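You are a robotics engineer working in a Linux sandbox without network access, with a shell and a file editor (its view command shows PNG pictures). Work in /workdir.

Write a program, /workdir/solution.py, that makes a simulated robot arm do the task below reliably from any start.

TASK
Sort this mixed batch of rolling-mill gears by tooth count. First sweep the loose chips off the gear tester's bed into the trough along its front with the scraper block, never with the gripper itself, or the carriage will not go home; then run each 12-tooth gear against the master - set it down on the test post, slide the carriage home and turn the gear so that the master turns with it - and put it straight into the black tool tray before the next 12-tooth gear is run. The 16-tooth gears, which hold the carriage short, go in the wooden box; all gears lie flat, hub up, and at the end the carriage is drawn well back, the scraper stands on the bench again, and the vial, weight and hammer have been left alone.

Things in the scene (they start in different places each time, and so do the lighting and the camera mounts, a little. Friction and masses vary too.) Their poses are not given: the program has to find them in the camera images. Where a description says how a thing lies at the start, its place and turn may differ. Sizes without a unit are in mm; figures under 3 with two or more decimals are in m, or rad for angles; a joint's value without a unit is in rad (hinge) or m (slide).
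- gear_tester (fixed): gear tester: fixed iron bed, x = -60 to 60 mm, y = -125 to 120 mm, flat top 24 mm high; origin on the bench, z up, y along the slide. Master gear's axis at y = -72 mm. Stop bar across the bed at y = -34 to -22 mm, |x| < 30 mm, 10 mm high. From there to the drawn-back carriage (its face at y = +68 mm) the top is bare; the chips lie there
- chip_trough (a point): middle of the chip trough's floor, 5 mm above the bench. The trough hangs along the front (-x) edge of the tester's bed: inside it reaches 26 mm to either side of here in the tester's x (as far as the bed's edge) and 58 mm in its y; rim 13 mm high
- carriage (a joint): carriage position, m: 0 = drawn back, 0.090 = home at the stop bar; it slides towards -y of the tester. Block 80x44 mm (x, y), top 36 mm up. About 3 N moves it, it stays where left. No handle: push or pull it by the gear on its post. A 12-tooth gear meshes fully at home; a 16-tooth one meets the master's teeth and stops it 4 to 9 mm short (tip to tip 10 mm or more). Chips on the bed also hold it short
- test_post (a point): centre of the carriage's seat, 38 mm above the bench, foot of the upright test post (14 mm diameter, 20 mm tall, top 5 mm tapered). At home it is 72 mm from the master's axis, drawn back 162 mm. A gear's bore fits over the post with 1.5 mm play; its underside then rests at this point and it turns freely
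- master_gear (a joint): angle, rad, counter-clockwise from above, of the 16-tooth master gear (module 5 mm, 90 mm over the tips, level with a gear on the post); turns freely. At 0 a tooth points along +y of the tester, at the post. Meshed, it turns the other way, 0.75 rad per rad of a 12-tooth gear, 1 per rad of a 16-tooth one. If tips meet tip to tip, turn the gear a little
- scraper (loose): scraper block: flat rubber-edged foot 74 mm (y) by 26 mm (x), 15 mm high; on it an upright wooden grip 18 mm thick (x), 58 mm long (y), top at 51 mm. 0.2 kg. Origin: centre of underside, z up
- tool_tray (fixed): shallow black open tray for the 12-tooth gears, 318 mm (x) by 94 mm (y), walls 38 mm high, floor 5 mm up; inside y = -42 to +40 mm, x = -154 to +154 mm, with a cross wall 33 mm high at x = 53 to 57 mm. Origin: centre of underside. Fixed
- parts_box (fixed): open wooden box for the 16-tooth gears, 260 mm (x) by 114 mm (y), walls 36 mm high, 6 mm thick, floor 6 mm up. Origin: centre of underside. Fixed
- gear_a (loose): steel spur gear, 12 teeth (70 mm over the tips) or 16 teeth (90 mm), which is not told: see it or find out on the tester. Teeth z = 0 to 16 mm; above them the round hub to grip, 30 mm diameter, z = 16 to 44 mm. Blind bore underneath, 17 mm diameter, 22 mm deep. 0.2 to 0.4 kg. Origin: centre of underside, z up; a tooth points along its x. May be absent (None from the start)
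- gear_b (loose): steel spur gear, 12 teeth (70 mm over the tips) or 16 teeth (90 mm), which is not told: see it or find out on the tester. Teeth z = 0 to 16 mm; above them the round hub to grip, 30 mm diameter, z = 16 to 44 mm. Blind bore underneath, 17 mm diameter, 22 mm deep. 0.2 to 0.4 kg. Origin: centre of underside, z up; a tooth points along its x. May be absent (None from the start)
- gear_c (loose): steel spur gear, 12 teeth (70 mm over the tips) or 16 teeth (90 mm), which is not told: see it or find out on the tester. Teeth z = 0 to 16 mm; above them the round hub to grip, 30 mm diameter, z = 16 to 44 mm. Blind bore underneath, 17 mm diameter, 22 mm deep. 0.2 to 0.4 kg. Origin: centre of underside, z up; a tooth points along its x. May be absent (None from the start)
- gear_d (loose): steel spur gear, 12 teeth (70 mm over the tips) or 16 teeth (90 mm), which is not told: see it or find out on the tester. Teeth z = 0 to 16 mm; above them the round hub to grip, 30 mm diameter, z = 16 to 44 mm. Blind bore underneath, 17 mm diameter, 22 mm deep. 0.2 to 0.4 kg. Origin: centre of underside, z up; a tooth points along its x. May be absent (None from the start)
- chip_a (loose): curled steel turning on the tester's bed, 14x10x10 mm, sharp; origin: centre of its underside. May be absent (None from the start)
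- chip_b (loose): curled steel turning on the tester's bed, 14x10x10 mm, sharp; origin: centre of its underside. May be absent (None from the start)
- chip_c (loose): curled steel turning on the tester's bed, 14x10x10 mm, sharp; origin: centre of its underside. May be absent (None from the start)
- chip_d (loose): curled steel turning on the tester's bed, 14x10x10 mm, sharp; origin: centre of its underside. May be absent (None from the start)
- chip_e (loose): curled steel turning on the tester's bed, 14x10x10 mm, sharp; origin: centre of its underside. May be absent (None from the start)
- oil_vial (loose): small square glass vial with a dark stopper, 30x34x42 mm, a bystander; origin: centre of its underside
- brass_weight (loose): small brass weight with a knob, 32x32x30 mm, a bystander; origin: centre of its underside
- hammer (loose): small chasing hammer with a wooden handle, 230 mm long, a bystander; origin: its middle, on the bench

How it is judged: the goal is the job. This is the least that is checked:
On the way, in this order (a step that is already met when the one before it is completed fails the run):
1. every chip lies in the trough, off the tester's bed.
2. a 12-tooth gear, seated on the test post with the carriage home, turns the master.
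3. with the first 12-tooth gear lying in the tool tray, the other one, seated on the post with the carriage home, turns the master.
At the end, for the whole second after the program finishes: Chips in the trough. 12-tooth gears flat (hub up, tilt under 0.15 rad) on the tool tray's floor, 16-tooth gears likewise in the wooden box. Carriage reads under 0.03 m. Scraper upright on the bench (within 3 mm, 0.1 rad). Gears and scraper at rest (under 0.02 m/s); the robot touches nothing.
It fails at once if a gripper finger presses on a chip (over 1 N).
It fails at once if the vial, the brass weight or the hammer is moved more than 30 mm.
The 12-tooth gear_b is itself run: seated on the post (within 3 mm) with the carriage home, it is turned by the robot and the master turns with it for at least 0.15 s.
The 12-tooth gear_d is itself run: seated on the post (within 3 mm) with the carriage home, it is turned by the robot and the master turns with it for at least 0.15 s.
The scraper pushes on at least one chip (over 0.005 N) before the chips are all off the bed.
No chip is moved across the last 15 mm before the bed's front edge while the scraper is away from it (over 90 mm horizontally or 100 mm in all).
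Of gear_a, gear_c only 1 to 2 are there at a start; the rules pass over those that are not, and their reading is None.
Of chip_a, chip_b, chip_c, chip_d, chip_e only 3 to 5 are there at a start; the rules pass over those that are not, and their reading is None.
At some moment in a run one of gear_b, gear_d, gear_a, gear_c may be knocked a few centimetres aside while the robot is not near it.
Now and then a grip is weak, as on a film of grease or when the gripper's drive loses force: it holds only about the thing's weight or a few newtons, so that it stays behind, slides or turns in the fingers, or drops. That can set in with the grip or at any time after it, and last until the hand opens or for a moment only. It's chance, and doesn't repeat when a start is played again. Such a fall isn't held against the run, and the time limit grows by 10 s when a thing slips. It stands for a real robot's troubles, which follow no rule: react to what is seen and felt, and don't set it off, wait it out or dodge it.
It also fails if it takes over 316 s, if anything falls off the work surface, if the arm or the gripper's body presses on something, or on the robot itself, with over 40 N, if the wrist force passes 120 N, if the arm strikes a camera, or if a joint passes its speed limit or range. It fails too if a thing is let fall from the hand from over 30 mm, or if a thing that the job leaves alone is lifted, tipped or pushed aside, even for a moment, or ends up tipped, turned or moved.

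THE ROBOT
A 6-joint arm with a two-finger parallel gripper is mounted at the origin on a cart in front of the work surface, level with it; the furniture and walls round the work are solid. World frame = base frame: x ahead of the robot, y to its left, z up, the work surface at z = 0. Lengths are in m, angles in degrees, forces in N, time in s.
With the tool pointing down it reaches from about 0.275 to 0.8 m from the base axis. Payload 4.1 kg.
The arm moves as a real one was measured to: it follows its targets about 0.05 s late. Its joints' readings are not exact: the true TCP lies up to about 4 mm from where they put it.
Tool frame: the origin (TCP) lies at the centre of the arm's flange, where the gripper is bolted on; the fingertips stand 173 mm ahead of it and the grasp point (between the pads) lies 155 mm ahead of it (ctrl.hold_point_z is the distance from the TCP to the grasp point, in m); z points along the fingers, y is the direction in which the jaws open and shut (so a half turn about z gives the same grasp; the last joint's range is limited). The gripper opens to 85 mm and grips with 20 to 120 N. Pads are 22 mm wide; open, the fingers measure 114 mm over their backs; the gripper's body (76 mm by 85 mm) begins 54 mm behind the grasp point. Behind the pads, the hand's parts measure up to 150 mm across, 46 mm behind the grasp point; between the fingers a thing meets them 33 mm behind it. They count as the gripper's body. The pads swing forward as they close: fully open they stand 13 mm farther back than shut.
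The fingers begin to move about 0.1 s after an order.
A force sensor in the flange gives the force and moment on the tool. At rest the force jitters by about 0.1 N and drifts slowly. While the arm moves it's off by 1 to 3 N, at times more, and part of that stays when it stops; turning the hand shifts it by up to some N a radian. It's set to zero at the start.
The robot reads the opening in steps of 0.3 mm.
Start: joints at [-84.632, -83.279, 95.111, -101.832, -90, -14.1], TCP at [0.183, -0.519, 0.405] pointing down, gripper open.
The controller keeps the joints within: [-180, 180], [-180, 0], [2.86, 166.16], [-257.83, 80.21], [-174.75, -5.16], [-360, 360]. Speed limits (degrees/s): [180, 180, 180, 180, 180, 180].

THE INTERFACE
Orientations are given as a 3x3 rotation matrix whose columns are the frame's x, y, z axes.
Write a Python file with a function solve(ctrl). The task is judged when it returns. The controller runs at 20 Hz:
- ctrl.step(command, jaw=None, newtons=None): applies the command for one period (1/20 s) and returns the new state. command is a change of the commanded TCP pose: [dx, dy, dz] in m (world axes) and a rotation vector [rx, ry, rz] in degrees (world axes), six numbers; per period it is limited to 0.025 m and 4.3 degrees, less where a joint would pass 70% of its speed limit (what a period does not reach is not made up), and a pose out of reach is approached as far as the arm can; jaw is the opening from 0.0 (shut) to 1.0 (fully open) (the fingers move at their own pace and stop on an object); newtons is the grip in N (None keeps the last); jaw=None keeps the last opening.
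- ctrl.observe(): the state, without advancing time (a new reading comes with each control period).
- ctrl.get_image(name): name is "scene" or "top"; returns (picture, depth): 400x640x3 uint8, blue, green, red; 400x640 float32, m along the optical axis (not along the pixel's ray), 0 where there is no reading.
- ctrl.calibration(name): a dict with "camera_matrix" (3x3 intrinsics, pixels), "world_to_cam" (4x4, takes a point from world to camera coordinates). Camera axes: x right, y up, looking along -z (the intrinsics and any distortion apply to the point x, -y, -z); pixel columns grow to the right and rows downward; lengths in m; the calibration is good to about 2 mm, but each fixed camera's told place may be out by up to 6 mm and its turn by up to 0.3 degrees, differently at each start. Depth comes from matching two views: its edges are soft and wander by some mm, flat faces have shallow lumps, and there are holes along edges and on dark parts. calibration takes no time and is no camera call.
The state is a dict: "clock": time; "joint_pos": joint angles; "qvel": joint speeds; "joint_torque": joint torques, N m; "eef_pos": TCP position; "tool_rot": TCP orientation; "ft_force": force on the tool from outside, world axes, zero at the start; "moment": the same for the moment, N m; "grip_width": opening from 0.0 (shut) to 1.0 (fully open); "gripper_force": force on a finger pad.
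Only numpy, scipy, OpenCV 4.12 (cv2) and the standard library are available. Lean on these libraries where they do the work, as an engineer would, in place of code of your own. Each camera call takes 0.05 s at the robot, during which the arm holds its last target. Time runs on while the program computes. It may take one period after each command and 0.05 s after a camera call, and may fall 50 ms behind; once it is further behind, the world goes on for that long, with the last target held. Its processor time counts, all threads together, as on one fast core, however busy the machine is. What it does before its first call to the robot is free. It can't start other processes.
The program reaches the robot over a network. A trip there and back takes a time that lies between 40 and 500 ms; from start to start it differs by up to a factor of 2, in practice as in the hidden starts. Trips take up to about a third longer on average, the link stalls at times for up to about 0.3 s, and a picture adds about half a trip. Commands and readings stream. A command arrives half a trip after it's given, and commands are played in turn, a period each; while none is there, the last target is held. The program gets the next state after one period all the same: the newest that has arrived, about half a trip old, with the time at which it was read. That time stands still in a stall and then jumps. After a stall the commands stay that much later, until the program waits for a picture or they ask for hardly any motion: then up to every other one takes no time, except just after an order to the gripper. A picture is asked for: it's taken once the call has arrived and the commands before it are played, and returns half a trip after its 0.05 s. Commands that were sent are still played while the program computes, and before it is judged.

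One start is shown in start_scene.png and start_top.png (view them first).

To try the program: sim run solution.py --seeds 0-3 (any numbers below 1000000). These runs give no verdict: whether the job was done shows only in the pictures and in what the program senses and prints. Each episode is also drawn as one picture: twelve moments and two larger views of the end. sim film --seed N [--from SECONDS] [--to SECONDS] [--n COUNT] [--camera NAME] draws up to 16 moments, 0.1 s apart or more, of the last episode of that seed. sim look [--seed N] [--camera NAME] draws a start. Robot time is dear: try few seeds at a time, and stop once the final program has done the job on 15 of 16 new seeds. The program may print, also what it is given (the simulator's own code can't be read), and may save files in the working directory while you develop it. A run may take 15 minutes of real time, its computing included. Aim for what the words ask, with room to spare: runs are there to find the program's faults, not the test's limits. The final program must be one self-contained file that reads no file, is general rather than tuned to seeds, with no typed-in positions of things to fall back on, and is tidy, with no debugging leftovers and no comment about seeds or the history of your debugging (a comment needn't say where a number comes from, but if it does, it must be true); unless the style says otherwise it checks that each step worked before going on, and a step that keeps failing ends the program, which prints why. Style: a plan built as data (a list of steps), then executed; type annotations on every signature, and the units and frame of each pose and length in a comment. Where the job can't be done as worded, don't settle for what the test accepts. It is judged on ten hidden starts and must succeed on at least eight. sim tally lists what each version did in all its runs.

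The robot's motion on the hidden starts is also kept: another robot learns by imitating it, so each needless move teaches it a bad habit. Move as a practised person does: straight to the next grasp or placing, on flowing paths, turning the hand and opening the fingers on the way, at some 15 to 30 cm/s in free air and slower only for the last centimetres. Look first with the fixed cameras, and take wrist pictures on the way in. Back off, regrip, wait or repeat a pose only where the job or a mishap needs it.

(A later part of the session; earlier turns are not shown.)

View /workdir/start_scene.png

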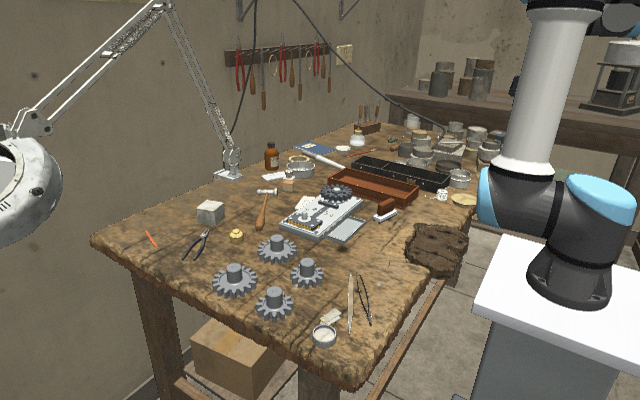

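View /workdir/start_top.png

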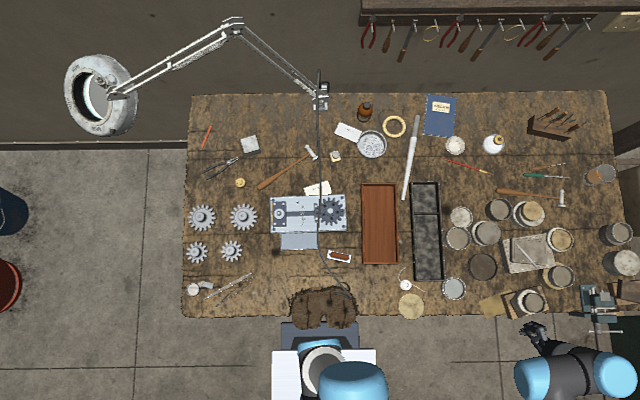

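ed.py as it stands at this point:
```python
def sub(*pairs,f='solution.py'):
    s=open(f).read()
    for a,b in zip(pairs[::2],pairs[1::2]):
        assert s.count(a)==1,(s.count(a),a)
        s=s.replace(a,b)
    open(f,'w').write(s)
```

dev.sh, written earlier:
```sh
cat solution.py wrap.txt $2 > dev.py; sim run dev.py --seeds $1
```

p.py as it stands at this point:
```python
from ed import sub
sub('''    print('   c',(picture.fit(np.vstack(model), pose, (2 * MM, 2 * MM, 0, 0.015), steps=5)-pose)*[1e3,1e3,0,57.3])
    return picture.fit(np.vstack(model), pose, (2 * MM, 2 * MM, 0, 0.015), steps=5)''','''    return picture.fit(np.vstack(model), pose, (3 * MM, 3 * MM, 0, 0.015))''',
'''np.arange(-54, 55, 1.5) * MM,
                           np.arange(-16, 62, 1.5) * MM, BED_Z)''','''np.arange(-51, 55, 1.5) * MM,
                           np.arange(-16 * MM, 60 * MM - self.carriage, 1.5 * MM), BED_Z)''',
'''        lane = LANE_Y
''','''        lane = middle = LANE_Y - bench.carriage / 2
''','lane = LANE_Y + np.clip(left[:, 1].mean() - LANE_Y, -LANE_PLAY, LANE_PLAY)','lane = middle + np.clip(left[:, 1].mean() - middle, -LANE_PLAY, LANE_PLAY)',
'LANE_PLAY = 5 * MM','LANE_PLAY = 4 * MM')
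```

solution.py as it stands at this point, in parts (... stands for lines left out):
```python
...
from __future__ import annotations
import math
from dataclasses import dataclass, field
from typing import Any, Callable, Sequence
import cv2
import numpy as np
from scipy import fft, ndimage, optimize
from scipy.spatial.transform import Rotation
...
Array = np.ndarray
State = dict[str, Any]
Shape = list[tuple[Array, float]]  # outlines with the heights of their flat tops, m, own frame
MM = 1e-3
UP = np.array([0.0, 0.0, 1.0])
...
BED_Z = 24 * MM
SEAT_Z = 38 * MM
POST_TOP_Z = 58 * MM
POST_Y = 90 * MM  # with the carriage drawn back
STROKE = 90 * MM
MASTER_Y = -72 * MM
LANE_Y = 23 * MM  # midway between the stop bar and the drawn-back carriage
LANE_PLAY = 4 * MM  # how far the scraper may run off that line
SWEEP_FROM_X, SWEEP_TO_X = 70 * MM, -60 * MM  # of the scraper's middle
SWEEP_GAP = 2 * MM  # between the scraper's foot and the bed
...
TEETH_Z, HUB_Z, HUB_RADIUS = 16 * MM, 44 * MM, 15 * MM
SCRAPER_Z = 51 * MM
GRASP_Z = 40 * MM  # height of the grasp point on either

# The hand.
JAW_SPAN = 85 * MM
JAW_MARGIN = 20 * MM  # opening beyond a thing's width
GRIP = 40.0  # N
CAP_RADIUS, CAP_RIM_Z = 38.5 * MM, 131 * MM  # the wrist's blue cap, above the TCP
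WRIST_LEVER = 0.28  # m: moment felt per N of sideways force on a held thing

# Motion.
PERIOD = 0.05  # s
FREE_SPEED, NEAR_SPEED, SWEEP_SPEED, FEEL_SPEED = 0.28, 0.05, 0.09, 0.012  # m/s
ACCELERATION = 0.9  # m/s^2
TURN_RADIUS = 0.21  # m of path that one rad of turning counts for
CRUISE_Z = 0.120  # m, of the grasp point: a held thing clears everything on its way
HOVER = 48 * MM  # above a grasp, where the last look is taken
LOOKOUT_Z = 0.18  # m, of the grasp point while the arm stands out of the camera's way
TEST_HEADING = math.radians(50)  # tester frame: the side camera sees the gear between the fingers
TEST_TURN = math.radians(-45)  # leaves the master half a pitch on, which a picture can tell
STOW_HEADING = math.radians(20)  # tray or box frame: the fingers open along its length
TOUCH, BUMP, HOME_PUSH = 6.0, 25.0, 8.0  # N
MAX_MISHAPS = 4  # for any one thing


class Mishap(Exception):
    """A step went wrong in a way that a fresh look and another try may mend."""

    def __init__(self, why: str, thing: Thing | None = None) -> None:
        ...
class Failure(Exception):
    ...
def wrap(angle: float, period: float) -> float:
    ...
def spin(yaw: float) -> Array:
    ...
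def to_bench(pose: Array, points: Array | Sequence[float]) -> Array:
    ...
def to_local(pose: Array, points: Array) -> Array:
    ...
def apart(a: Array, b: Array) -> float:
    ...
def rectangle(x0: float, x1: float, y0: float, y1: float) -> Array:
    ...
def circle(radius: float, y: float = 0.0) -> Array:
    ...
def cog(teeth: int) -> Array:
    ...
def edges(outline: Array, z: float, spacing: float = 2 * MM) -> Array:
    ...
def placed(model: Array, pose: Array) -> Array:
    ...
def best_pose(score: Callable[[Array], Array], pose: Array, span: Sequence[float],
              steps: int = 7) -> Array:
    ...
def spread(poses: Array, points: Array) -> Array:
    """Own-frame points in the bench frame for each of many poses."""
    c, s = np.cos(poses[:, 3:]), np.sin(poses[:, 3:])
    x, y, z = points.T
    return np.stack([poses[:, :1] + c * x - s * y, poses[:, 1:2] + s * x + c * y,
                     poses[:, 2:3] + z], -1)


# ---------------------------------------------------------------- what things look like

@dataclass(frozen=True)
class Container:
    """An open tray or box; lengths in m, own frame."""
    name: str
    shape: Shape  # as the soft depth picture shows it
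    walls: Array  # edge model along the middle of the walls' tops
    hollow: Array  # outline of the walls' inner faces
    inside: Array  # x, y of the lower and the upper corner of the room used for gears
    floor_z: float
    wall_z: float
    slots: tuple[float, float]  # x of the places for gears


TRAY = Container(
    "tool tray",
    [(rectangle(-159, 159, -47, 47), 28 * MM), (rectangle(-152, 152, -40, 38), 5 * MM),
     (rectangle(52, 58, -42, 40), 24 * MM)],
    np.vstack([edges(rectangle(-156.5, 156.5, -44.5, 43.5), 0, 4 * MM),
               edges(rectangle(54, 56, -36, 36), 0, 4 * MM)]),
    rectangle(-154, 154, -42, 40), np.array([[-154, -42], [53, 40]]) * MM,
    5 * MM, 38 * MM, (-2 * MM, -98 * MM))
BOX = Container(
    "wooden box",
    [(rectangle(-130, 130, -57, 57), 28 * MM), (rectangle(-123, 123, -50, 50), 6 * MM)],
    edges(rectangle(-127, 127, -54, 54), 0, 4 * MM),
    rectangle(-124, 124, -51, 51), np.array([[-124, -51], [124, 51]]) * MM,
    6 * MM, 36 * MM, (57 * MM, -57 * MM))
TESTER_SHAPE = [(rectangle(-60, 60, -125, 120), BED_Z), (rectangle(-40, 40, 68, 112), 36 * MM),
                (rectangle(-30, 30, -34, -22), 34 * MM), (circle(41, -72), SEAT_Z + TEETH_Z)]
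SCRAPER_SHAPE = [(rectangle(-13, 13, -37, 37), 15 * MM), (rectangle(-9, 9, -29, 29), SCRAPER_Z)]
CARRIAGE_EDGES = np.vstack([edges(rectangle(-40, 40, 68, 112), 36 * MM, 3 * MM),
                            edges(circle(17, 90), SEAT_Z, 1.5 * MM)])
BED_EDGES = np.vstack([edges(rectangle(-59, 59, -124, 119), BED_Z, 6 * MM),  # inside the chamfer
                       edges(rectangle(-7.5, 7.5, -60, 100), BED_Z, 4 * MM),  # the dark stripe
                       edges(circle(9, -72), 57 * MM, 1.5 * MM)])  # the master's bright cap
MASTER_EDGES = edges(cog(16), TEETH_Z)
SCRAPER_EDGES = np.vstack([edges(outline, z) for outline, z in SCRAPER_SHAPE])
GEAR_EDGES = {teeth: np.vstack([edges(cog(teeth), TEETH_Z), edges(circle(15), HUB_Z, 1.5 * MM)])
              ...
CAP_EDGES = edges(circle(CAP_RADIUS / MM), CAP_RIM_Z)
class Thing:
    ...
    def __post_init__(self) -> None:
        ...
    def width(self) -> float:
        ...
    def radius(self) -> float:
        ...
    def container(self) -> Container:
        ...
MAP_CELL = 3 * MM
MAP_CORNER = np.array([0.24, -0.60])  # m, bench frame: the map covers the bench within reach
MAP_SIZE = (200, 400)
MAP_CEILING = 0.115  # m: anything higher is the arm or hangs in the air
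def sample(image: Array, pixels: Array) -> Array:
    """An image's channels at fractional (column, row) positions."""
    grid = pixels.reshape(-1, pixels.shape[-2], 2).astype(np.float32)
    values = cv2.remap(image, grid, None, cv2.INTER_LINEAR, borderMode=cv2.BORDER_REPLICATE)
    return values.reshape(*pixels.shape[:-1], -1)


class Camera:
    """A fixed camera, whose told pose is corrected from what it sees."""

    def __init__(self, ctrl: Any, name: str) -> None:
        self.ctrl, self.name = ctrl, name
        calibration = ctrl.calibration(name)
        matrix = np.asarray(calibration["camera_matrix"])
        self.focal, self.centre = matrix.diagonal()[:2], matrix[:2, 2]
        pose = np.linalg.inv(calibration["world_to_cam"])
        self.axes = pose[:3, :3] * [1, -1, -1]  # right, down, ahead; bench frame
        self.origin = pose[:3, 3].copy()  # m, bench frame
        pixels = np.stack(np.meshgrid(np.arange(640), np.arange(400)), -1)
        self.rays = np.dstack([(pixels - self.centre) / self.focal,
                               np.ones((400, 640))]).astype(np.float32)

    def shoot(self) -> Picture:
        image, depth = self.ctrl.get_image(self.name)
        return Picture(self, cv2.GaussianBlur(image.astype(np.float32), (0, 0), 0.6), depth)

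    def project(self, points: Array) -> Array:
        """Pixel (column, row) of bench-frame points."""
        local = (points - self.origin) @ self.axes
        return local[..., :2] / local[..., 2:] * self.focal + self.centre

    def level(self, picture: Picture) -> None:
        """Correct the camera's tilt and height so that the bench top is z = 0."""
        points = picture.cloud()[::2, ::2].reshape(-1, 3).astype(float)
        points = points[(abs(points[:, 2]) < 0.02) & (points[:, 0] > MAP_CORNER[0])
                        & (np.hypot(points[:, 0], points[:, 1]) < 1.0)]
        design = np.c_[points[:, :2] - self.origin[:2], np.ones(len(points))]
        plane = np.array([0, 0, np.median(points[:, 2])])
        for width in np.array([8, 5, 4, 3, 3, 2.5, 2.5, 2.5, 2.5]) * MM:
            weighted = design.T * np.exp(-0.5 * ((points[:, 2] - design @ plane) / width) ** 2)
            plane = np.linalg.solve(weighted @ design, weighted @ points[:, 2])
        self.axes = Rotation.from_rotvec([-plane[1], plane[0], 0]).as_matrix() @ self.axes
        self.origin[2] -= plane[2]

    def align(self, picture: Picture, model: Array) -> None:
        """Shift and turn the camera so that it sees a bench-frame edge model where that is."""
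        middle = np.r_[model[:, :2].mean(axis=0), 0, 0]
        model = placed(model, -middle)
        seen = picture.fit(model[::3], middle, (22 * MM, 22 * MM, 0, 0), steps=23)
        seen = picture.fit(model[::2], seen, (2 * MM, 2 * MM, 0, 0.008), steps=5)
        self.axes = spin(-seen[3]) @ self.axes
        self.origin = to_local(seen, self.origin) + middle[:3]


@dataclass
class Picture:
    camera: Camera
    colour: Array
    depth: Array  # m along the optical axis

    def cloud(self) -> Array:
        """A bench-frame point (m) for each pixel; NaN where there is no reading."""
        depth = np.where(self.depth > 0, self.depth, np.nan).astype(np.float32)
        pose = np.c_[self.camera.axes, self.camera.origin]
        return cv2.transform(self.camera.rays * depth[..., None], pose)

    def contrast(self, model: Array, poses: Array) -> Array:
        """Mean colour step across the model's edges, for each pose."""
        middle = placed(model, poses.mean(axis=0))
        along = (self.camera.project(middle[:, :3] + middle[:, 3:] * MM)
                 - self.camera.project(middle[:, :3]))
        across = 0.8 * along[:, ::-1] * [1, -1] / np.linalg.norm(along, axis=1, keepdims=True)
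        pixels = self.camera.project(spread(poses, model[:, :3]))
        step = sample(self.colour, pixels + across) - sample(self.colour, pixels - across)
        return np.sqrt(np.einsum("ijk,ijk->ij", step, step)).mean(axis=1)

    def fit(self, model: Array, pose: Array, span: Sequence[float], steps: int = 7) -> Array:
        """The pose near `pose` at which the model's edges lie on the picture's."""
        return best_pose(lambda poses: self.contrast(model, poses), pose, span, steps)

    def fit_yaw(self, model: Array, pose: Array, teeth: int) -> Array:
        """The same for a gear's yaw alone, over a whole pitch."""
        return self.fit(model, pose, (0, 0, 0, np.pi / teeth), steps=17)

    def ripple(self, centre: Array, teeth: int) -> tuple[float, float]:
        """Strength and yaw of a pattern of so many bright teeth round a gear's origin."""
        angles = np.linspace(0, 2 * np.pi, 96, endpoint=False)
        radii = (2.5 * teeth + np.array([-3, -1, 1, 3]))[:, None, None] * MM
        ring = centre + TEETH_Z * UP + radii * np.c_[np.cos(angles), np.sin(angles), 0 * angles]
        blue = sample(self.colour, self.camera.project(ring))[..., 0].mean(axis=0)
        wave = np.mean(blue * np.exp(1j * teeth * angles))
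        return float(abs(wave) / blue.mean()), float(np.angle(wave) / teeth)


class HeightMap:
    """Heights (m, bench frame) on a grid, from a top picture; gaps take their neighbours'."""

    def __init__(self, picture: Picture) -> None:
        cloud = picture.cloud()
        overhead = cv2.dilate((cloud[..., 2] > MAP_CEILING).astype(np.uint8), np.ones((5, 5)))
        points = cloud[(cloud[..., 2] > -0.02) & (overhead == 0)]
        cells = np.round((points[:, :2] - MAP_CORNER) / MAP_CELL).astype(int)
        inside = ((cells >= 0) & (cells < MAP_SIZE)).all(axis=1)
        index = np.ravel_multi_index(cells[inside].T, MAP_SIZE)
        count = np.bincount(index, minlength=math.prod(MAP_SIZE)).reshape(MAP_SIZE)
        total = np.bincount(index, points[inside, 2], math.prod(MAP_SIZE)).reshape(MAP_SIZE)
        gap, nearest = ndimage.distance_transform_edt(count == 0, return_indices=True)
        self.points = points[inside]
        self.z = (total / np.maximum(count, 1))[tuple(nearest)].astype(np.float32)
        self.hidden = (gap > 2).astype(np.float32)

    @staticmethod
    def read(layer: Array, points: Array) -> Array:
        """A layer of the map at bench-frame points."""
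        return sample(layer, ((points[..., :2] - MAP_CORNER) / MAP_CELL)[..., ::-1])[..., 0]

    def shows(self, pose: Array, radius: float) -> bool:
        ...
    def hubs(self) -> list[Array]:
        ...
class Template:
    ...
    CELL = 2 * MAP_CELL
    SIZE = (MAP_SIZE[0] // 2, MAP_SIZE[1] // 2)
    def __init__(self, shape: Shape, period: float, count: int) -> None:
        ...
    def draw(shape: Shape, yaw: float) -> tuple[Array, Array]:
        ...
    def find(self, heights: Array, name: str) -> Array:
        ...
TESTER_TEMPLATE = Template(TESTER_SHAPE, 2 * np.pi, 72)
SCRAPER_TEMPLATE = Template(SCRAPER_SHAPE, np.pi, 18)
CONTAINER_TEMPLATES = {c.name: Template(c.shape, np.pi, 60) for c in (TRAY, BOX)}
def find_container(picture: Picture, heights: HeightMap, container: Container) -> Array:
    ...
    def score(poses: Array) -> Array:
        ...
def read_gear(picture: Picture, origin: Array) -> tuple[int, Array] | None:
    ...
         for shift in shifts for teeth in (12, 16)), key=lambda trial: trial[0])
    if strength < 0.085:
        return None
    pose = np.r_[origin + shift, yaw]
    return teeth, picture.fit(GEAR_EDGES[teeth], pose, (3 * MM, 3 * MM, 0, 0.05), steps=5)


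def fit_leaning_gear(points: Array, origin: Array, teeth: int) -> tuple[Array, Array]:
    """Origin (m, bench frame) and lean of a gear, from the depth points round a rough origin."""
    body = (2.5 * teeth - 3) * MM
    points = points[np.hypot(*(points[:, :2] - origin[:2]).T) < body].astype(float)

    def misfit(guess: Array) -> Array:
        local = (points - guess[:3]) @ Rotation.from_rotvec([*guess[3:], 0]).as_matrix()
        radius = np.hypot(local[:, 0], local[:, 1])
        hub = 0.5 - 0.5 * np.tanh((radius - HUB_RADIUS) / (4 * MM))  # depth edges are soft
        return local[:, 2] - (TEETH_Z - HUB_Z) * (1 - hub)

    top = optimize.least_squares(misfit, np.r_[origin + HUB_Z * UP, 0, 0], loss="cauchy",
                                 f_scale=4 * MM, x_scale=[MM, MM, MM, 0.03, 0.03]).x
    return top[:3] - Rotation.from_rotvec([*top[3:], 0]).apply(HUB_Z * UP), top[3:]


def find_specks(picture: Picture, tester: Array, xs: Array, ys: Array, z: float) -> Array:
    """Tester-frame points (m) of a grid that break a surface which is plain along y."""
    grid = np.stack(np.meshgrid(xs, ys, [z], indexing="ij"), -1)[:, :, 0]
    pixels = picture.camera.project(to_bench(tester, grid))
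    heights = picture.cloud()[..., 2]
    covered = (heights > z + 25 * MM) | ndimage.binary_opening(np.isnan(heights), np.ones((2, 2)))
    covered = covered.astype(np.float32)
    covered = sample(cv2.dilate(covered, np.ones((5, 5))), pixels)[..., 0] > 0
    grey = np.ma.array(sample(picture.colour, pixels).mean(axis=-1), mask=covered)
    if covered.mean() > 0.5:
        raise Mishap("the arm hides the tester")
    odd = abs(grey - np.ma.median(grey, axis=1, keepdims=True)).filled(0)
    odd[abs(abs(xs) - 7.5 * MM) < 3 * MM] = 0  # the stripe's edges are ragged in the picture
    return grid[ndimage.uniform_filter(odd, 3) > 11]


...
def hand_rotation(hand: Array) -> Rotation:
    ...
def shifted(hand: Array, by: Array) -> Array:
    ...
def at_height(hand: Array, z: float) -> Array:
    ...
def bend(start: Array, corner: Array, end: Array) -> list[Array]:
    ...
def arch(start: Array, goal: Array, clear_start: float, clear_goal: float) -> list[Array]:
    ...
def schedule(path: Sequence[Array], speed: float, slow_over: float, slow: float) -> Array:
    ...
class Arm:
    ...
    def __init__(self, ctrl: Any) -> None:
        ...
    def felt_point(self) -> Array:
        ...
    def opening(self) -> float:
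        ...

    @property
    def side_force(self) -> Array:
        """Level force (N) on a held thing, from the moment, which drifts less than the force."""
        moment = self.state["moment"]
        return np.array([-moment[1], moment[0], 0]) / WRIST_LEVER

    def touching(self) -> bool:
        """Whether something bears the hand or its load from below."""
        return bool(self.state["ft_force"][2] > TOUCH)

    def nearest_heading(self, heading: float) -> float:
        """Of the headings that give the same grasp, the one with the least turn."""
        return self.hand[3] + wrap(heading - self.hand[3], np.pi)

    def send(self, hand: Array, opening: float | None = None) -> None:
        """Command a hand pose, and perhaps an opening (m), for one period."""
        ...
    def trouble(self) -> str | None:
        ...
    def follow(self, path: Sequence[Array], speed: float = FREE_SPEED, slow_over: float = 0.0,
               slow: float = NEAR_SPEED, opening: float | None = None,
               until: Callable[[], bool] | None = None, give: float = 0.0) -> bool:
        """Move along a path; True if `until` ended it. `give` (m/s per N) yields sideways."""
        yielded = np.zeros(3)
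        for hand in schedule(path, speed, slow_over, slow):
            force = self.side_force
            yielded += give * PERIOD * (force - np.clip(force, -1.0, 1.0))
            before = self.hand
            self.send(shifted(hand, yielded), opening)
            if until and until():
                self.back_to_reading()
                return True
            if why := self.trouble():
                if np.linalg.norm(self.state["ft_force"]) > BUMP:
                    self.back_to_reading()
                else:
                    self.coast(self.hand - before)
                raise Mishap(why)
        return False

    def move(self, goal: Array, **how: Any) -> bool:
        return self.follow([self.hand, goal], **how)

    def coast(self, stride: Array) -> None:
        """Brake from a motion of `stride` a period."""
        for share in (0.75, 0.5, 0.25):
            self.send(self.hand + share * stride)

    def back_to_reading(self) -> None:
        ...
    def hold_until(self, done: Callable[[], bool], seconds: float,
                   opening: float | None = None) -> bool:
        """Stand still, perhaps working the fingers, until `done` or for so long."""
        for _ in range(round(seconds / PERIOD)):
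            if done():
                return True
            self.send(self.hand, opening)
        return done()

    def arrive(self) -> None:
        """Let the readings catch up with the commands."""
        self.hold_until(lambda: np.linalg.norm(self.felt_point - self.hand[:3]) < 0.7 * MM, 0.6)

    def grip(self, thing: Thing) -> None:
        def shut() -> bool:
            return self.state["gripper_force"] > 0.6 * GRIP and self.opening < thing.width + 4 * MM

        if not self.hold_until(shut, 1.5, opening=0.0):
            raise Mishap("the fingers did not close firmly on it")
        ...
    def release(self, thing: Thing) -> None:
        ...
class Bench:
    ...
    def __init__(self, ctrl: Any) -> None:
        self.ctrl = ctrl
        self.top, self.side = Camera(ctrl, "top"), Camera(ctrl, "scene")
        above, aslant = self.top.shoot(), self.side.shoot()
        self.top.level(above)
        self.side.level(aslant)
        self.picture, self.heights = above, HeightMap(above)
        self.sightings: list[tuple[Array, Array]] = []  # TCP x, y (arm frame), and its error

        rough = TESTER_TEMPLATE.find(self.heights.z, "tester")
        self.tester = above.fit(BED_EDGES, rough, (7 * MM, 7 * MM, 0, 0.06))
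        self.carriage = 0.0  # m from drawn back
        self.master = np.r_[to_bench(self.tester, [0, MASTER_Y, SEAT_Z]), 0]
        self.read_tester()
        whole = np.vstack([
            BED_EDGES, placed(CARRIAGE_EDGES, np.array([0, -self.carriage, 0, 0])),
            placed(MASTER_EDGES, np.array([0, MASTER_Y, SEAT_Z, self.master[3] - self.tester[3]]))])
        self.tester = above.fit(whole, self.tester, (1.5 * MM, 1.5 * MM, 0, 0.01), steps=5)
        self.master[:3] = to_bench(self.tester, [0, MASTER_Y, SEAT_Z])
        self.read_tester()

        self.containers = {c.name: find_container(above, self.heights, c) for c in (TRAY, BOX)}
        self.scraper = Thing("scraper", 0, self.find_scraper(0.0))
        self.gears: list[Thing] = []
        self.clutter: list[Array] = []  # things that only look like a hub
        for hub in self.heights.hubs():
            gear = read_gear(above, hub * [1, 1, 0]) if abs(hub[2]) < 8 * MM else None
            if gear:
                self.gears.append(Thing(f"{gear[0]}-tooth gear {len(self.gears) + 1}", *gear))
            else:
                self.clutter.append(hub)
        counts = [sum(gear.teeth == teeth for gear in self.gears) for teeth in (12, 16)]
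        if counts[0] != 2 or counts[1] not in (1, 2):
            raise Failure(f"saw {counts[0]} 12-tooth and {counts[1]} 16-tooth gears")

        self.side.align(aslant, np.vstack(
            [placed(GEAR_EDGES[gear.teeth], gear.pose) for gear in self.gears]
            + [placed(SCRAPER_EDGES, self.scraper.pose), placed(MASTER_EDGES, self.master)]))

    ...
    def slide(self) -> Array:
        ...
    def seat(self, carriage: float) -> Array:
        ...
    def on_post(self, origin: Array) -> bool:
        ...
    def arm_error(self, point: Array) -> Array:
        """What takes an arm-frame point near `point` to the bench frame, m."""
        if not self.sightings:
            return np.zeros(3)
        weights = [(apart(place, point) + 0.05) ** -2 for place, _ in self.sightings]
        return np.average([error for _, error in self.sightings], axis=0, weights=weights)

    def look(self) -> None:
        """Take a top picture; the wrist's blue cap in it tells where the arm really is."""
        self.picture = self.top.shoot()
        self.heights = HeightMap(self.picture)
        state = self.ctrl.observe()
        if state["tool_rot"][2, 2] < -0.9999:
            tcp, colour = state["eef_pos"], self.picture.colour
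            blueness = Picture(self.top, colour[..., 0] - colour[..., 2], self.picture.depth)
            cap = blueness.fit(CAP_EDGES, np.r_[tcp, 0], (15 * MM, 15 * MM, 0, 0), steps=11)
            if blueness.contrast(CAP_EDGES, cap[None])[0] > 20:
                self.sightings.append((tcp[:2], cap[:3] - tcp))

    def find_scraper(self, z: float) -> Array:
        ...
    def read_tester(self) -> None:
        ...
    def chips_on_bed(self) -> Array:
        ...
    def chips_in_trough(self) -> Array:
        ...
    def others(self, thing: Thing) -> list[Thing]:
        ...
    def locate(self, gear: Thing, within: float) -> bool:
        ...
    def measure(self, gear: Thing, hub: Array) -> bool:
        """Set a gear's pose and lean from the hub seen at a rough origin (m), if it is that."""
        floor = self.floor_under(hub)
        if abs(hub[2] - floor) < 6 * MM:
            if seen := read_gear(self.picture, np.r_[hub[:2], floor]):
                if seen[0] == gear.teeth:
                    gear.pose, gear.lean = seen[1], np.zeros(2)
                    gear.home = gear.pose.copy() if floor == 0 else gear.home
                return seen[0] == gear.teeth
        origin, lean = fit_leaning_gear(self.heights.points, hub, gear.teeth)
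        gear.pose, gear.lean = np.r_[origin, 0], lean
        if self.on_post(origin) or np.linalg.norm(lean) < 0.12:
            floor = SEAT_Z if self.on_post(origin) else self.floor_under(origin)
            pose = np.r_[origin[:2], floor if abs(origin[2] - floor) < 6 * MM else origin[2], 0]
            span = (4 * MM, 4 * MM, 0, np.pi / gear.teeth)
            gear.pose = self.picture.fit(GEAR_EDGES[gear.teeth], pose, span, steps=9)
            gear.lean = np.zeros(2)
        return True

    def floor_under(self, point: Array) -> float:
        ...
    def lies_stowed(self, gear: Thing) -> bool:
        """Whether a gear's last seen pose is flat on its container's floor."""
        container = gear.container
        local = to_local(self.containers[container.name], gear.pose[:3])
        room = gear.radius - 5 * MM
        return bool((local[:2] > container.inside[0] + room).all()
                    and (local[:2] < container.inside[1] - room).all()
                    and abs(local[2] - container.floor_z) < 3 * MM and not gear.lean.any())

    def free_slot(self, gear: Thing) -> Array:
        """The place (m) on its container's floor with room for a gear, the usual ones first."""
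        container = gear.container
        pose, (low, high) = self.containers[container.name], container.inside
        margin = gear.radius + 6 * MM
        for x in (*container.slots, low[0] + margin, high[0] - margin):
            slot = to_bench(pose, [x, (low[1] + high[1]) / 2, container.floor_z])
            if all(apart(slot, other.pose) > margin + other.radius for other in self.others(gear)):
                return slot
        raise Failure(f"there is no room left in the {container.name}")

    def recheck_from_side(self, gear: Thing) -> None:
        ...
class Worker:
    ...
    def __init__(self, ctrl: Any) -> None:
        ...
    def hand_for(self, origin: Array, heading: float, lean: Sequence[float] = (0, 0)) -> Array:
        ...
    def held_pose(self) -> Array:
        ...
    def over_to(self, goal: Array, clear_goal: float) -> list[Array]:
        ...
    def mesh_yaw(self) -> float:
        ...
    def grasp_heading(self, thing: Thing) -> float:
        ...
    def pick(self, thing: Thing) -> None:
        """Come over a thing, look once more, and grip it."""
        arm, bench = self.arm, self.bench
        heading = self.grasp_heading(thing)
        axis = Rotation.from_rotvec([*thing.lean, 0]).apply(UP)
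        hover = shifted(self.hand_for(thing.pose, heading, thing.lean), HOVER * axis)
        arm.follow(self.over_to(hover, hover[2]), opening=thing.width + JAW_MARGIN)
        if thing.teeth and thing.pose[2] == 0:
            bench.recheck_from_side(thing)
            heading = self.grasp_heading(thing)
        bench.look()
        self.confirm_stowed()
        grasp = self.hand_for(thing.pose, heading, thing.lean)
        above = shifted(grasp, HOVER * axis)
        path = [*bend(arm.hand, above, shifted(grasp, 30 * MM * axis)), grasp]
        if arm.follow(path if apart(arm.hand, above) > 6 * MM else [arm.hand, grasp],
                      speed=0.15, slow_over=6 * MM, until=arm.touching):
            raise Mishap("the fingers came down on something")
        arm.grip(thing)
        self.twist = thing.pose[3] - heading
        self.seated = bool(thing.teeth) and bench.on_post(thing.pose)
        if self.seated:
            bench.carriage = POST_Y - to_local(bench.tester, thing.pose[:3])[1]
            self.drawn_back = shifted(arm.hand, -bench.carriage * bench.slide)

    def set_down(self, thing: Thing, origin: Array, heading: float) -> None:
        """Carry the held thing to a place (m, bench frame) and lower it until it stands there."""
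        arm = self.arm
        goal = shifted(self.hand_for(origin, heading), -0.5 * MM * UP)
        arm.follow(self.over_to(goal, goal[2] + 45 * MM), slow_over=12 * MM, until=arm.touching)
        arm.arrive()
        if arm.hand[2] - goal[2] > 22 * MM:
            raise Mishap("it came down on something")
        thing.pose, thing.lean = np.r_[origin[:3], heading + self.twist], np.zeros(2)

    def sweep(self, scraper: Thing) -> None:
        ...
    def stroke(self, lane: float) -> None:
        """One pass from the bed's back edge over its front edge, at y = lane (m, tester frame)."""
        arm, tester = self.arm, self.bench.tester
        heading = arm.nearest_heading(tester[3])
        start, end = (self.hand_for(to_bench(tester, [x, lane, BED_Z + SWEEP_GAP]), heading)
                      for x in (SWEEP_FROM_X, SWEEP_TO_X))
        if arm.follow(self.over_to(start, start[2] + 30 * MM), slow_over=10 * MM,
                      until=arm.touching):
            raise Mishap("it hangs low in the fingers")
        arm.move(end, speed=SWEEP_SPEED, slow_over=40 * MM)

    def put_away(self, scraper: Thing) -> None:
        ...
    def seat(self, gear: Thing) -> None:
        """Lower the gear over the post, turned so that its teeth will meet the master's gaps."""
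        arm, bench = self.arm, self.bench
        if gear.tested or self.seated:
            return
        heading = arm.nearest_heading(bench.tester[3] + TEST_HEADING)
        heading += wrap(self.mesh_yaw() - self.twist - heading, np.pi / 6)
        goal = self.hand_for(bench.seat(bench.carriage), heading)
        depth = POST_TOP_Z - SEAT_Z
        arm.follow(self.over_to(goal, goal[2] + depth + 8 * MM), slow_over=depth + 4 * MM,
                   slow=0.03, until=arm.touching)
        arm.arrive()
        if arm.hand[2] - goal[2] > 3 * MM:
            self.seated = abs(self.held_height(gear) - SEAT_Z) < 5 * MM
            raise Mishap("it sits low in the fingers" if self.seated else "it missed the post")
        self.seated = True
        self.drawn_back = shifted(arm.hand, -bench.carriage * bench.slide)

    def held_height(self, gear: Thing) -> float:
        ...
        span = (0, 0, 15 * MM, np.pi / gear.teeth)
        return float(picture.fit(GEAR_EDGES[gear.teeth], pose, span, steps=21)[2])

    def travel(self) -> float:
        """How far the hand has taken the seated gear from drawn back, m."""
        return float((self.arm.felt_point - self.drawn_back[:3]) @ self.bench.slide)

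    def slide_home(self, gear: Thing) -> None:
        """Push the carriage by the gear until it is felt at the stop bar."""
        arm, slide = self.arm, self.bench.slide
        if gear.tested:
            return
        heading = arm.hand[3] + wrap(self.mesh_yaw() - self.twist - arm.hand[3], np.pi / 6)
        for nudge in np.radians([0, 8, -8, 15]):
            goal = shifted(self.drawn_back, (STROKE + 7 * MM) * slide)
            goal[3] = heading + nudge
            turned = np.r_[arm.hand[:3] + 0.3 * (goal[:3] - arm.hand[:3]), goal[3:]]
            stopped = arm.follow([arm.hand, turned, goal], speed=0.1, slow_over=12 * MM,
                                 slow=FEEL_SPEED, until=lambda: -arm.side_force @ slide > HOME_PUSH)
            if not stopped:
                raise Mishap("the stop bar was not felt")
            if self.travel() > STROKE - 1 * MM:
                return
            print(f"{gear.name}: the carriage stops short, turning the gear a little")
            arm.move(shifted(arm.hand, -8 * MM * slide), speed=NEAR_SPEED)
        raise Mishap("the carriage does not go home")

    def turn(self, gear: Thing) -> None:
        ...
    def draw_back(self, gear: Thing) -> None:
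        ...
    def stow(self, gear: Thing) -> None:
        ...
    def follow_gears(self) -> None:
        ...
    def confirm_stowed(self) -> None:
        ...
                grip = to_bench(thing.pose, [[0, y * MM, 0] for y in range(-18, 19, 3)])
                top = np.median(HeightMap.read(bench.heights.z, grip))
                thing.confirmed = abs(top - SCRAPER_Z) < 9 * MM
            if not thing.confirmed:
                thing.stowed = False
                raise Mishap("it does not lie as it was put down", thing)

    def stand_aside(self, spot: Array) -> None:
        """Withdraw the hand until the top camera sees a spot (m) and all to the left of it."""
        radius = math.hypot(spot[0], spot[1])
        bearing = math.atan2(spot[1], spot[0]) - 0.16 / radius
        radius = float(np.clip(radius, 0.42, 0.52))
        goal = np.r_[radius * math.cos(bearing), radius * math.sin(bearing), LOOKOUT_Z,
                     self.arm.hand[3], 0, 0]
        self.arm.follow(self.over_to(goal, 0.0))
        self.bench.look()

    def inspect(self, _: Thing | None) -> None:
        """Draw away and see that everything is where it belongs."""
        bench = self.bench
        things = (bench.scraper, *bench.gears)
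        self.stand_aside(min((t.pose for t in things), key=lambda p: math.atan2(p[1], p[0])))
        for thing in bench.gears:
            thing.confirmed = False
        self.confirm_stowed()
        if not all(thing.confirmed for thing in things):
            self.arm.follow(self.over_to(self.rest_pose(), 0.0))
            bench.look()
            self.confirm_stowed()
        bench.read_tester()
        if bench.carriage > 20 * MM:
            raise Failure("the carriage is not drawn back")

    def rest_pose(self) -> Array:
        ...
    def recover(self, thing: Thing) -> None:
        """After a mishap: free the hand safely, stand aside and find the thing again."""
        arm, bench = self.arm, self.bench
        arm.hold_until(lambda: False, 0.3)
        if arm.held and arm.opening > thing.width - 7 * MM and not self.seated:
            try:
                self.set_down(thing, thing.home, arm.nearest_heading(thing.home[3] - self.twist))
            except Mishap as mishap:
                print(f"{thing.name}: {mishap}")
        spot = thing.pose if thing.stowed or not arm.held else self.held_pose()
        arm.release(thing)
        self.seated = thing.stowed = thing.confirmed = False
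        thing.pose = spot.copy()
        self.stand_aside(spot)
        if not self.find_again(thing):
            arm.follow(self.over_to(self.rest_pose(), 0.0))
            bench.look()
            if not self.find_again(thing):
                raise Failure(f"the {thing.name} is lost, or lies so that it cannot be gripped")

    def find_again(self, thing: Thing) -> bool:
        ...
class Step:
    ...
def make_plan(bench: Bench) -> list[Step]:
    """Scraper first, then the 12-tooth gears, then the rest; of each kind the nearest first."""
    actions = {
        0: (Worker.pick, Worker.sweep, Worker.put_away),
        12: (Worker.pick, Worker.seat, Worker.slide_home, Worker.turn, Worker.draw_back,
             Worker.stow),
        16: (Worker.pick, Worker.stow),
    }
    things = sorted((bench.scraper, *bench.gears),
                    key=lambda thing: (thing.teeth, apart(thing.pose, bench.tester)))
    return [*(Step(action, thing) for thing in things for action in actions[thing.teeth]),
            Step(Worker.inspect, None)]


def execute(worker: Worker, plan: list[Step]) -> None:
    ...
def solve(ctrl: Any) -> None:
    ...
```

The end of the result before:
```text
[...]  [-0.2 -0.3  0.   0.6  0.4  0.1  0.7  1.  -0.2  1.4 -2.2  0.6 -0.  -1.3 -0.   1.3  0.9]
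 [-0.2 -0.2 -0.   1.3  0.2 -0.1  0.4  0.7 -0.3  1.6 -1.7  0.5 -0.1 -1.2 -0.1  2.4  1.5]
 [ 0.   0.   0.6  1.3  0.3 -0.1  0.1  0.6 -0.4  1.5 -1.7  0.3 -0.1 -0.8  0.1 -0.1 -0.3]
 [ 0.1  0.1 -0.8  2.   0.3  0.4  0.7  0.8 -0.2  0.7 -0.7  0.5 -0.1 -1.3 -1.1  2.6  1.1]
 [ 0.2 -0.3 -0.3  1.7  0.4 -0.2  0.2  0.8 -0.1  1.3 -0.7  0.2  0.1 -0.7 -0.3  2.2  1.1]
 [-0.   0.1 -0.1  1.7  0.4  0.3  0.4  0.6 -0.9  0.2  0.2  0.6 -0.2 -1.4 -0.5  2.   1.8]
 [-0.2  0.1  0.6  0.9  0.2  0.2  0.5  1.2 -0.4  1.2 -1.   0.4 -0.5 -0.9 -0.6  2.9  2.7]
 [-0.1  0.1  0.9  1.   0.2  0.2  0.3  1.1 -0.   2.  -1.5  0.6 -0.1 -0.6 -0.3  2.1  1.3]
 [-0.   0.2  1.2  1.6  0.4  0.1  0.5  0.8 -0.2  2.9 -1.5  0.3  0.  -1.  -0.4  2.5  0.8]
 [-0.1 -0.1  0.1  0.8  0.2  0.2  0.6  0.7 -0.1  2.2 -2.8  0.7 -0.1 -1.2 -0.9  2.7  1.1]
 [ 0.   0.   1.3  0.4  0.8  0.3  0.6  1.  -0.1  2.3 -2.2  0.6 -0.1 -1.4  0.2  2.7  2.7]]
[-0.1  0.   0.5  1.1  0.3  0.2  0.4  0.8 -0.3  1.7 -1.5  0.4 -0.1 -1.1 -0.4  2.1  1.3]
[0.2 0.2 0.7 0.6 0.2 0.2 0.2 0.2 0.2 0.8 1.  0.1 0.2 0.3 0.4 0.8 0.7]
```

```bash
cd /workdir; cat > p.py <<'E'
from ed import sub
sub(
# containers: rooms + slots
'''    inside: Array  # x, y of the lower and the upper corner of the room used for gears
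''','''    rooms: tuple[Array, ...]  # outlines of its compartments
''',
'''    slots: tuple[float, float]  # x of the places for gears
''','''    slots: tuple[float, ...]  # x of the places for gears, the two farthest apart first
''',
'''    rectangle(-154, 154, -42, 40), np.array([[-154, -42], [53, 40]]) * MM,
    5 * MM, 38 * MM, (-2 * MM, -98 * MM))''','''    rectangle(-154, 154, -42, 40), (rectangle(-154, 53, -42, 40), rectangle(57, 154, -42, 40)),
    5 * MM, 38 * MM, (105.5 * MM, -10 * MM, -100 * MM))''',
'''    rectangle(-124, 124, -51, 51), np.array([[-124, -51], [124, 51]]) * MM,
    6 * MM, 36 * MM, (57 * MM, -57 * MM))''','''    rectangle(-124, 124, -51, 51), (rectangle(-124, 124, -51, 51),),
    6 * MM, 36 * MM, (68 * MM, -68 * MM, 74 * MM, -74 * MM))''',
'''        room = gear.radius - 5 * MM
        return bool((local[:2] > container.inside[0] + room).all()
                    and (local[:2] < container.inside[1] - room).all()
                    and abs(local[2] - container.floor_z) < 3 * MM and not gear.lean.any())
''','''        inset = gear.radius - 6 * MM
        inside = any((local[:2] > room[0] + inset).all() and (local[:2] < room[2] - inset).all()
                     for room in container.rooms)
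        return inside and abs(local[2] - container.floor_z) < 3 * MM and not gear.lean.any()
''',
'''        """The place (m) on its container's floor with room for a gear, the usual ones first."""
        container = gear.container
        pose, (low, high) = self.containers[container.name], container.inside
        margin = gear.radius + 6 * MM
        for x in (*container.slots, low[0] + margin, high[0] - margin):
            slot = to_bench(pose, [x, (low[1] + high[1]) / 2, container.floor_z])
            if all(apart(slot, other.pose) > margin + other.radius for other in self.others(gear)):
                return slot
''','''        """The first place (m) on its container's floor with room for a gear."""
        container = gear.container
        pose, y = self.containers[container.name], container.hollow[:, 1].mean()
        for x in container.slots:
            slot = to_bench(pose, [x, y, container.floor_z])
            if all(apart(slot, other.pose) > gear.radius + other.radius + 3 * MM
                   for other in self.gears if other is not gear):
                return slot
''',
# height map fill
'''    """Heights (m, bench frame) on a grid, from a top picture; gaps take their neighbours'."""

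    def __init__(self, picture: Picture) -> None:
        cloud = picture.cloud()
        overhead = cv2.dilate((cloud[..., 2] > MAP_CEILING).astype(np.uint8), np.ones((5, 5)))
        points = cloud[(cloud[..., 2] > -0.02) & (overhead == 0)]
        cells = np.round((points[:, :2] - MAP_CORNER) / MAP_CELL).astype(int)
        inside = ((cells >= 0) & (cells < MAP_SIZE)).all(axis=1)
        index = np.ravel_multi_index(cells[inside].T, MAP_SIZE)
        count = np.bincount(index, minlength=math.prod(MAP_SIZE)).reshape(MAP_SIZE)
        total = np.bincount(index, points[inside, 2], math.prod(MAP_SIZE)).reshape(MAP_SIZE)
        gap, nearest = ndimage.distance_transform_edt(count == 0, return_indices=True)
        self.points = points[inside]
        self.z = (total / np.maximum(count, 1))[tuple(nearest)].astype(np.float32)
        self.hidden = (gap > 2).astype(np.float32)
''','''    """Heights (m, bench frame) on a grid, from a top picture; a side picture may fill its gaps."""

    def __init__(self, above: Picture, aslant: Picture | None = None) -> None:
        z = self.highest(above)
        if aslant:
            gaps = ndimage.binary_opening(np.isnan(z), np.ones((3, 3)))
            z[gaps] = self.highest(aslant)[gaps]
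        gap, nearest = ndimage.distance_transform_edt(np.isnan(z), return_indices=True)
        self.z = z[tuple(nearest)]
        self.hidden = (gap > 2.5).astype(np.float32)

    @staticmethod
    def highest(picture: Picture) -> Array:
        """The highest reading in each cell, NaN where there is none."""
        cloud = picture.cloud()
        overhead = cv2.dilate((cloud[..., 2] > MAP_CEILING).astype(np.uint8), np.ones((5, 5)))
        points = cloud[(cloud[..., 2] > -0.02) & (overhead == 0)]
        cells = np.round((points[:, :2] - MAP_CORNER) / MAP_CELL).astype(int)
        inside = ((cells >= 0) & (cells < MAP_SIZE)).all(axis=1)
        z = np.full(math.prod(MAP_SIZE), np.nan, np.float32)
        np.fmax.at(z, np.ravel_multi_index(cells[inside].T, MAP_SIZE), points[inside, 2])
        return z.reshape(MAP_SIZE)

    def points_near(self, centre: Array, radius: float) -> Array:
        """The map's cells within a radius (m) of a centre, as bench-frame points."""
        places = MAP_CORNER + np.moveaxis(np.indices(MAP_SIZE), 0, -1) * MAP_CELL
        near = (np.linalg.norm(places - centre[:2], axis=-1) < radius) & (self.hidden == 0)
        return np.c_[places[near], self.z[near]]
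''',
'''def fit_leaning_gear(points: Array, origin: Array, teeth: int) -> tuple[Array, Array]:
    """Origin (m, bench frame) and lean of a gear, from the depth points round a rough origin."""
    body = (2.5 * teeth - 3) * MM
    points = points[np.hypot(*(points[:, :2] - origin[:2]).T) < body].astype(float)
''','''def fit_leaning_gear(heights: HeightMap, origin: Array, teeth: int) -> tuple[Array, Array]:
    """Origin (m, bench frame) and lean of a gear, from the heights round a rough origin."""
    points = heights.points_near(origin, (2.5 * teeth - 3) * MM)
''','fit_leaning_gear(self.heights.points, hub','fit_leaning_gear(self.heights, hub',
'''        self.scraper = Thing("scraper", 0, self.find_scraper(0.0))
''','',
'''            + [placed(SCRAPER_EDGES, self.scraper.pose), placed(MASTER_EDGES, self.master)]))
''','''            + [placed(MASTER_EDGES, self.master)]))
        self.heights = HeightMap(above, aslant)
        self.scraper = Thing("scraper", 0, self.find_scraper(0.0))
''',
'''    def look(self) -> None:
        """Take a top picture; the wrist's blue cap in it tells where the arm really is."""
        self.picture = self.top.shoot()
        self.heights = HeightMap(self.picture)
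''','''    def look(self, both: bool = False) -> None:
        """Take a top picture or both; the wrist's blue cap tells where the arm really is."""
        self.picture = self.top.shoot()
        self.heights = HeightMap(self.picture, self.side.shoot() if both else None)
''',
# chips
'np.arange(-51, 55, 1.5)','np.arange(-51, 50, 1.5)','(odd, 3) > 11]','(odd, 3) > 8]',
# landing
'''               until: Callable[[], bool] | None = None, give: float = 0.0) -> bool:
        """Move along a path; True if `until` ended it. `give` (m/s per N) yields sideways."""
''','''               until: Callable[[], bool] | None = None, give: float = 0.0) -> bool:
        """Move along a path; True if `until` ended it. `give` (m/s per N) yields sideways."""
''',
'''    def coast(self''','''    def land(self, path: Sequence[Array], **how: Any) -> float:
        """Follow a path down to its end or to a touch; returns the height (m) left to go."""
        def touched() -> bool:
            return self.hand[2] < self.felt_point[2] and self.state["ft_force"][2] > TOUCH

        if not self.follow(path, until=touched, **how):
            self.hold_until(lambda: touched() or self.felt_point[2] - self.hand[2] < 0.7 * MM, 0.6)
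            if touched():
                self.back_to_reading()
        return float(self.hand[2] - path[-1][2])

    def coast(self''',
'''    def touching(self) -> bool:
        """Whether something bears the hand or its load from below."""
        return bool(self.state["ft_force"][2] > TOUCH)

''','',
'''    def arrive(self) -> None:
        """Let the readings catch up with the commands."""
        self.hold_until(lambda: np.linalg.norm(self.felt_point - self.hand[:3]) < 0.7 * MM, 0.6)

''','',
'''        if arm.follow(path if apart(arm.hand, above) > 6 * MM else [arm.hand, grasp],
                      speed=0.15, slow_over=6 * MM, until=arm.touching):
''','''        if arm.land(path if apart(arm.hand, above) > 6 * MM else [arm.hand, grasp],
                    speed=0.15, slow_over=6 * MM) > 4 * MM:
''',
'''        goal = shifted(self.hand_for(origin, heading), -0.5 * MM * UP)
        arm.follow(self.over_to(goal, goal[2] + 45 * MM), slow_over=12 * MM, until=arm.touching)
        arm.arrive()
        if arm.hand[2] - goal[2] > 22 * MM:
''','''        goal = shifted(self.hand_for(origin, heading), 0.8 * MM * UP)
        if arm.land(self.over_to(goal, goal[2] + 45 * MM), slow_over=12 * MM) > 22 * MM:
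''',
'''        if arm.follow(self.over_to(start, start[2] + 30 * MM), slow_over=10 * MM,
                      until=arm.touching):
''','''        if arm.land(self.over_to(start, start[2] + 30 * MM), slow_over=10 * MM) > 2 * MM:
''',
'''        arm.follow(self.over_to(goal, goal[2] + depth + 8 * MM), slow_over=depth + 4 * MM,
                   slow=0.03, until=arm.touching)
        arm.arrive()
        if arm.hand[2] - goal[2] > 3 * MM:
''','''        path = self.over_to(goal, goal[2] + depth + 8 * MM)
        if arm.land(path, slow_over=depth + 4 * MM, slow=0.03) > 3 * MM:
''',
'6.0, 25.0, 8.0','6.0, 30.0, 10.0','CAP_RIM_Z = 38.5 * MM, 131 * MM','CAP_RIM_Z = 38.5 * MM, 132 * MM',
'''    def stand_aside(self, spot: Array) -> None:''','''    def stand_aside(self, spot: Array) -> None:''',
'''        self.arm.follow(self.over_to(goal, 0.0))
        self.bench.look()
''','''        self.arm.follow(self.over_to(goal, 0.0))
        self.bench.look(both=True)
''',
'''            arm.follow(self.over_to(self.rest_pose(), 0.0))
            bench.look()
            if not''','''            arm.follow(self.over_to(self.rest_pose(), 0.0))
            bench.look(both=True)
            if not''')
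E
python3 p.py; python3 off1.py | grep -v "^ " | cut -c1-250 | awk '{print $1,$2,$(NF-8),$(NF-7),$(NF-6),$(NF-5),$(NF-4),$(NF-3),$(NF-2),$(NF-1),$NF}'
cat >> wrap.txt <<'E'
        print('sight',[(e[:2]*1e3).round(1).tolist() for p,e in _L.get('sight',[])][:7])
        g=[(c[0],round(s['clock'],1),round(s['gripper_force'])) for c,_,j,s in _L['steps'] if c[0] in('sweep','seat','slide_home','turn','draw_back') or (c[0]=='stow' and j is None and s['grip_width']<.36)]
        print('weak',[x for x in g if x[2]<33][::3][:12])
E
sh dev.sh 1-6
```

```text
0 0.49 0. 14.9] [16, 16, 12, 12] 9 93 1
1 0.45 0. 167.9] [12, 16, 16, 12] 9 177 0
2 0.47 0. 21.1] [12, 16, 12, 16] 6 155 0
3 0.43 0. 8.2] [16, 12, 16, 12] 6 214 0
4 0.42 -50.4 0. 91.4] [12, 16, 12] 11 126 0
5 0.38 -22.1 0. 43.3] [12, 16, 12] 7 200 0
6 0.48 -80.6 0. 116.8] [12, 16, 12] 8 265 0
7 0.52 0. 97.8] [16, 16, 12, 12] 8 158 0
8 0.43 -72.7 0. 23.3] [12, 16, 12] 8 165 0
9 0.61 0. 6.5] [16, 12, 12, 16] 8 130 0
10 0.42 140. ] [16, 16, 12, 12] 7 132 0
11 0.45 0. 8.1] [16, 16, 12, 12] 9 136 0
12 0.42 0. 9.2] [16, 12, 12, 16] 5 251 0
13 0.42 -33.9 0. 4.9] [16, 12, 12] 6 248 0
14 0.38 -17.3 0. 49.9] [16, 12, 12] 6 188 0
15 0.40 0. 99.6] [12, 16, 16, 12] 6 130 0
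seed 1: ran (59.73 s, 1.29 s of it while the program computed)
  peaks (forces smoothed over 0.04 s; joint_speed as a share of its limit): {'wrist_N': 19.79, 'joint_speed': 0.29}
  printed:
    Done: bed swept, 12-tooth gears run, all gears sorted.
    id 44430
    in slots [[-11.4, 2.0, 5.0], [68.6, -1.4, 6.0], [-66.4, -3.2, 6.0], [105.5, -0.4, 5.0]] car 1.5
    trav [' 92.5 F [ 6.7 14.5]', ' 91.6 F [1.2 0.9]', ' 93.1 F [ 9.9 14.8]', ' 92.3 F [1.  0.6]']
    sight [[-2.9, 3.4], [-3.0, 3.4], [-1.6, 3.0], [-1.1, 1.5], [-2.3, 4.1], [-1.5, 1.9], [-2.3, 3.0]]
    weak []
seed 2: ran (57.81 s, 1.14 s of it while the program computed)
  peaks (forces smoothed over 0.04 s; joint_speed as a share of its limit): {'wrist_N': 17.94, 'joint_speed': 0.37}
  printed:
    Done: bed swept, 12-tooth gears run, all gears sorted.
    id 56126
    in slots [[-11.8, 1.9, 5.0], [-78.7, 6.0, 6.0], [104.6, 0.0, 5.0], [66.4, 1.9, 6.0]] car 2.5
    trav [' 91.7 F [ 8.3 15. ]', ' 91.0 F [0.9 0.2]', ' 92.0 F [10.8 13.4]', ' 91.3 F [0.7 0.5]']
    sight [[1.9, -0.3], [1.6, 0.0], [3.7, 1.1], [3.3, -2.2], [2.6, 1.5], [2.9, -1.1], [4.1, 0.7]]
    weak []
seed 3: ran (57.22 s, 1.29 s of it while the program computed)
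  peaks (forces smoothed over 0.04 s; joint_speed as a share of its limit): {'wrist_N': 19.78, 'joint_speed': 0.32}
  printed:
    16-tooth gear 3: it is no longer where it was seen (during pick)
    Stopped: the 16-tooth gear 3 is lost, or lies so that it cannot be gripped.
    id 45467
    in slots [[67.5, 1.5, 6.0], [-10.9, 2.2, 5.0], [37.5, 565.1, 0.0], [105.7, -0.3, 5.0]] car 2.0
    trav [' 91.9 F [ 5.3 16.9]', ' 91.0 F [0.8 1. ]', ' 92.4 F [ 8.4 13.2]', ' 91.8 F [0.7 0.2]']
    sight [[2.6, 1.1], [2.3, 1.1], [3.0, 1.5], [4.1, -0.4], [2.0, 1.8], [3.7, -0.1], [2.3, 0.7]]
    weak []
seed 4: ran (50.09 s, 0.88 s of it while the program computed)
  peaks (forces smoothed over 0.04 s; joint_speed as a share of its limit): {'wrist_N': 19.53, 'joint_speed': 0.32}
  printed:
    Done: bed swept, 12-tooth gears run, all gears sorted.
    id 50644
    in slots [[-11.7, 1.0, 5.0], [66.0, 2.5, 6.0], [104.4, -1.2, 5.0]] car 2.5
    trav [' 91.4 F [ 8.  15.9]', ' 90.7 F [0.8 0.7]', ' 91.8 F [11.  14.8]', ' 91.2 F [0.7 0.3]']
    sight [[-2.9, 3.7], [-3.0, 3.7], [0.3, 4.1], [-2.2, 1.5], [-0.7, 4.9], [-2.9, 2.3], [-1.0, 3.7]]
    weak []
seed 5: ran (51.03 s, 0.87 s of it while the program computed)
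  peaks (forces smoothed over 0.04 s; joint_speed as a share of its limit): {'wrist_N': 21.66, 'joint_speed': 0.45}
  printed:
    Done: bed swept, 12-tooth gears run, all gears sorted.
    id 47291
    in slots [[-12.0, 3.3, 5.0], [66.6, 1.5, 6.0], [103.8, -0.7, 5.0]] car 2.5
    trav [' 91.7 F [ 9.1 12.5]', ' 90.7 F [2.5 2. ]', ' 92.3 F [14.4 13.9]', ' 91.6 F [1.3 0.4]']
    sight [[-2.3, 1.6], [-2.6, 1.8], [0.4, 1.1], [-2.6, -0.4], [0.0, 1.9], [-2.6, 0.7], [-0.1, 0.8]]
    weak []
seed 6: ran (56.53 s, 0.85 s of it while the program computed)
  peaks (forces smoothed over 0.04 s; joint_speed as a share of its limit): {'wrist_N': 23.59, 'joint_speed': 0.39}
  printed:
    16-tooth gear 2: it slipped out of the fingers (during stow)
    Done: bed swept, 12-tooth gears run, all gears sorted.
    id 15260
    in slots [[-10.5, 1.4, 5.0], [67.2, 1.9, 6.0], [109.9, 6.0, 5.0]] car 3.0
    trav [' 91.9 F [-0.2 16.8]', ' 90.6 F [0.4 1.7]', ' 92.7 F [ 4.3 17.3]', ' 91.8 F [0.  0.6]']
    sight [[-3.0, 3.7], [-3.0, 3.7], [-2.6, 5.2], [-0.4, 2.3], [-3.7, 4.5], [-1.1, 2.7], [-3.1, 4.1]]
    weak [('stow', 44.4, 32), ('stow', 44.5, 7), ('stow', 44.7, 0)]
seed 1 drawn, picture: /workdir/pics/film_26_1.png
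seed 2 drawn, picture: /workdir/pics/film_26_2.png
seed 3 drawn, picture: /workdir/pics/film_26_3.png
seed 4 drawn, picture: /workdir/pics/film_26_4.png
seed 5 drawn, picture: /workdir/pics/film_26_5.png
seed 6 drawn, picture: /workdir/pics/film_26_6.png
6 run
```

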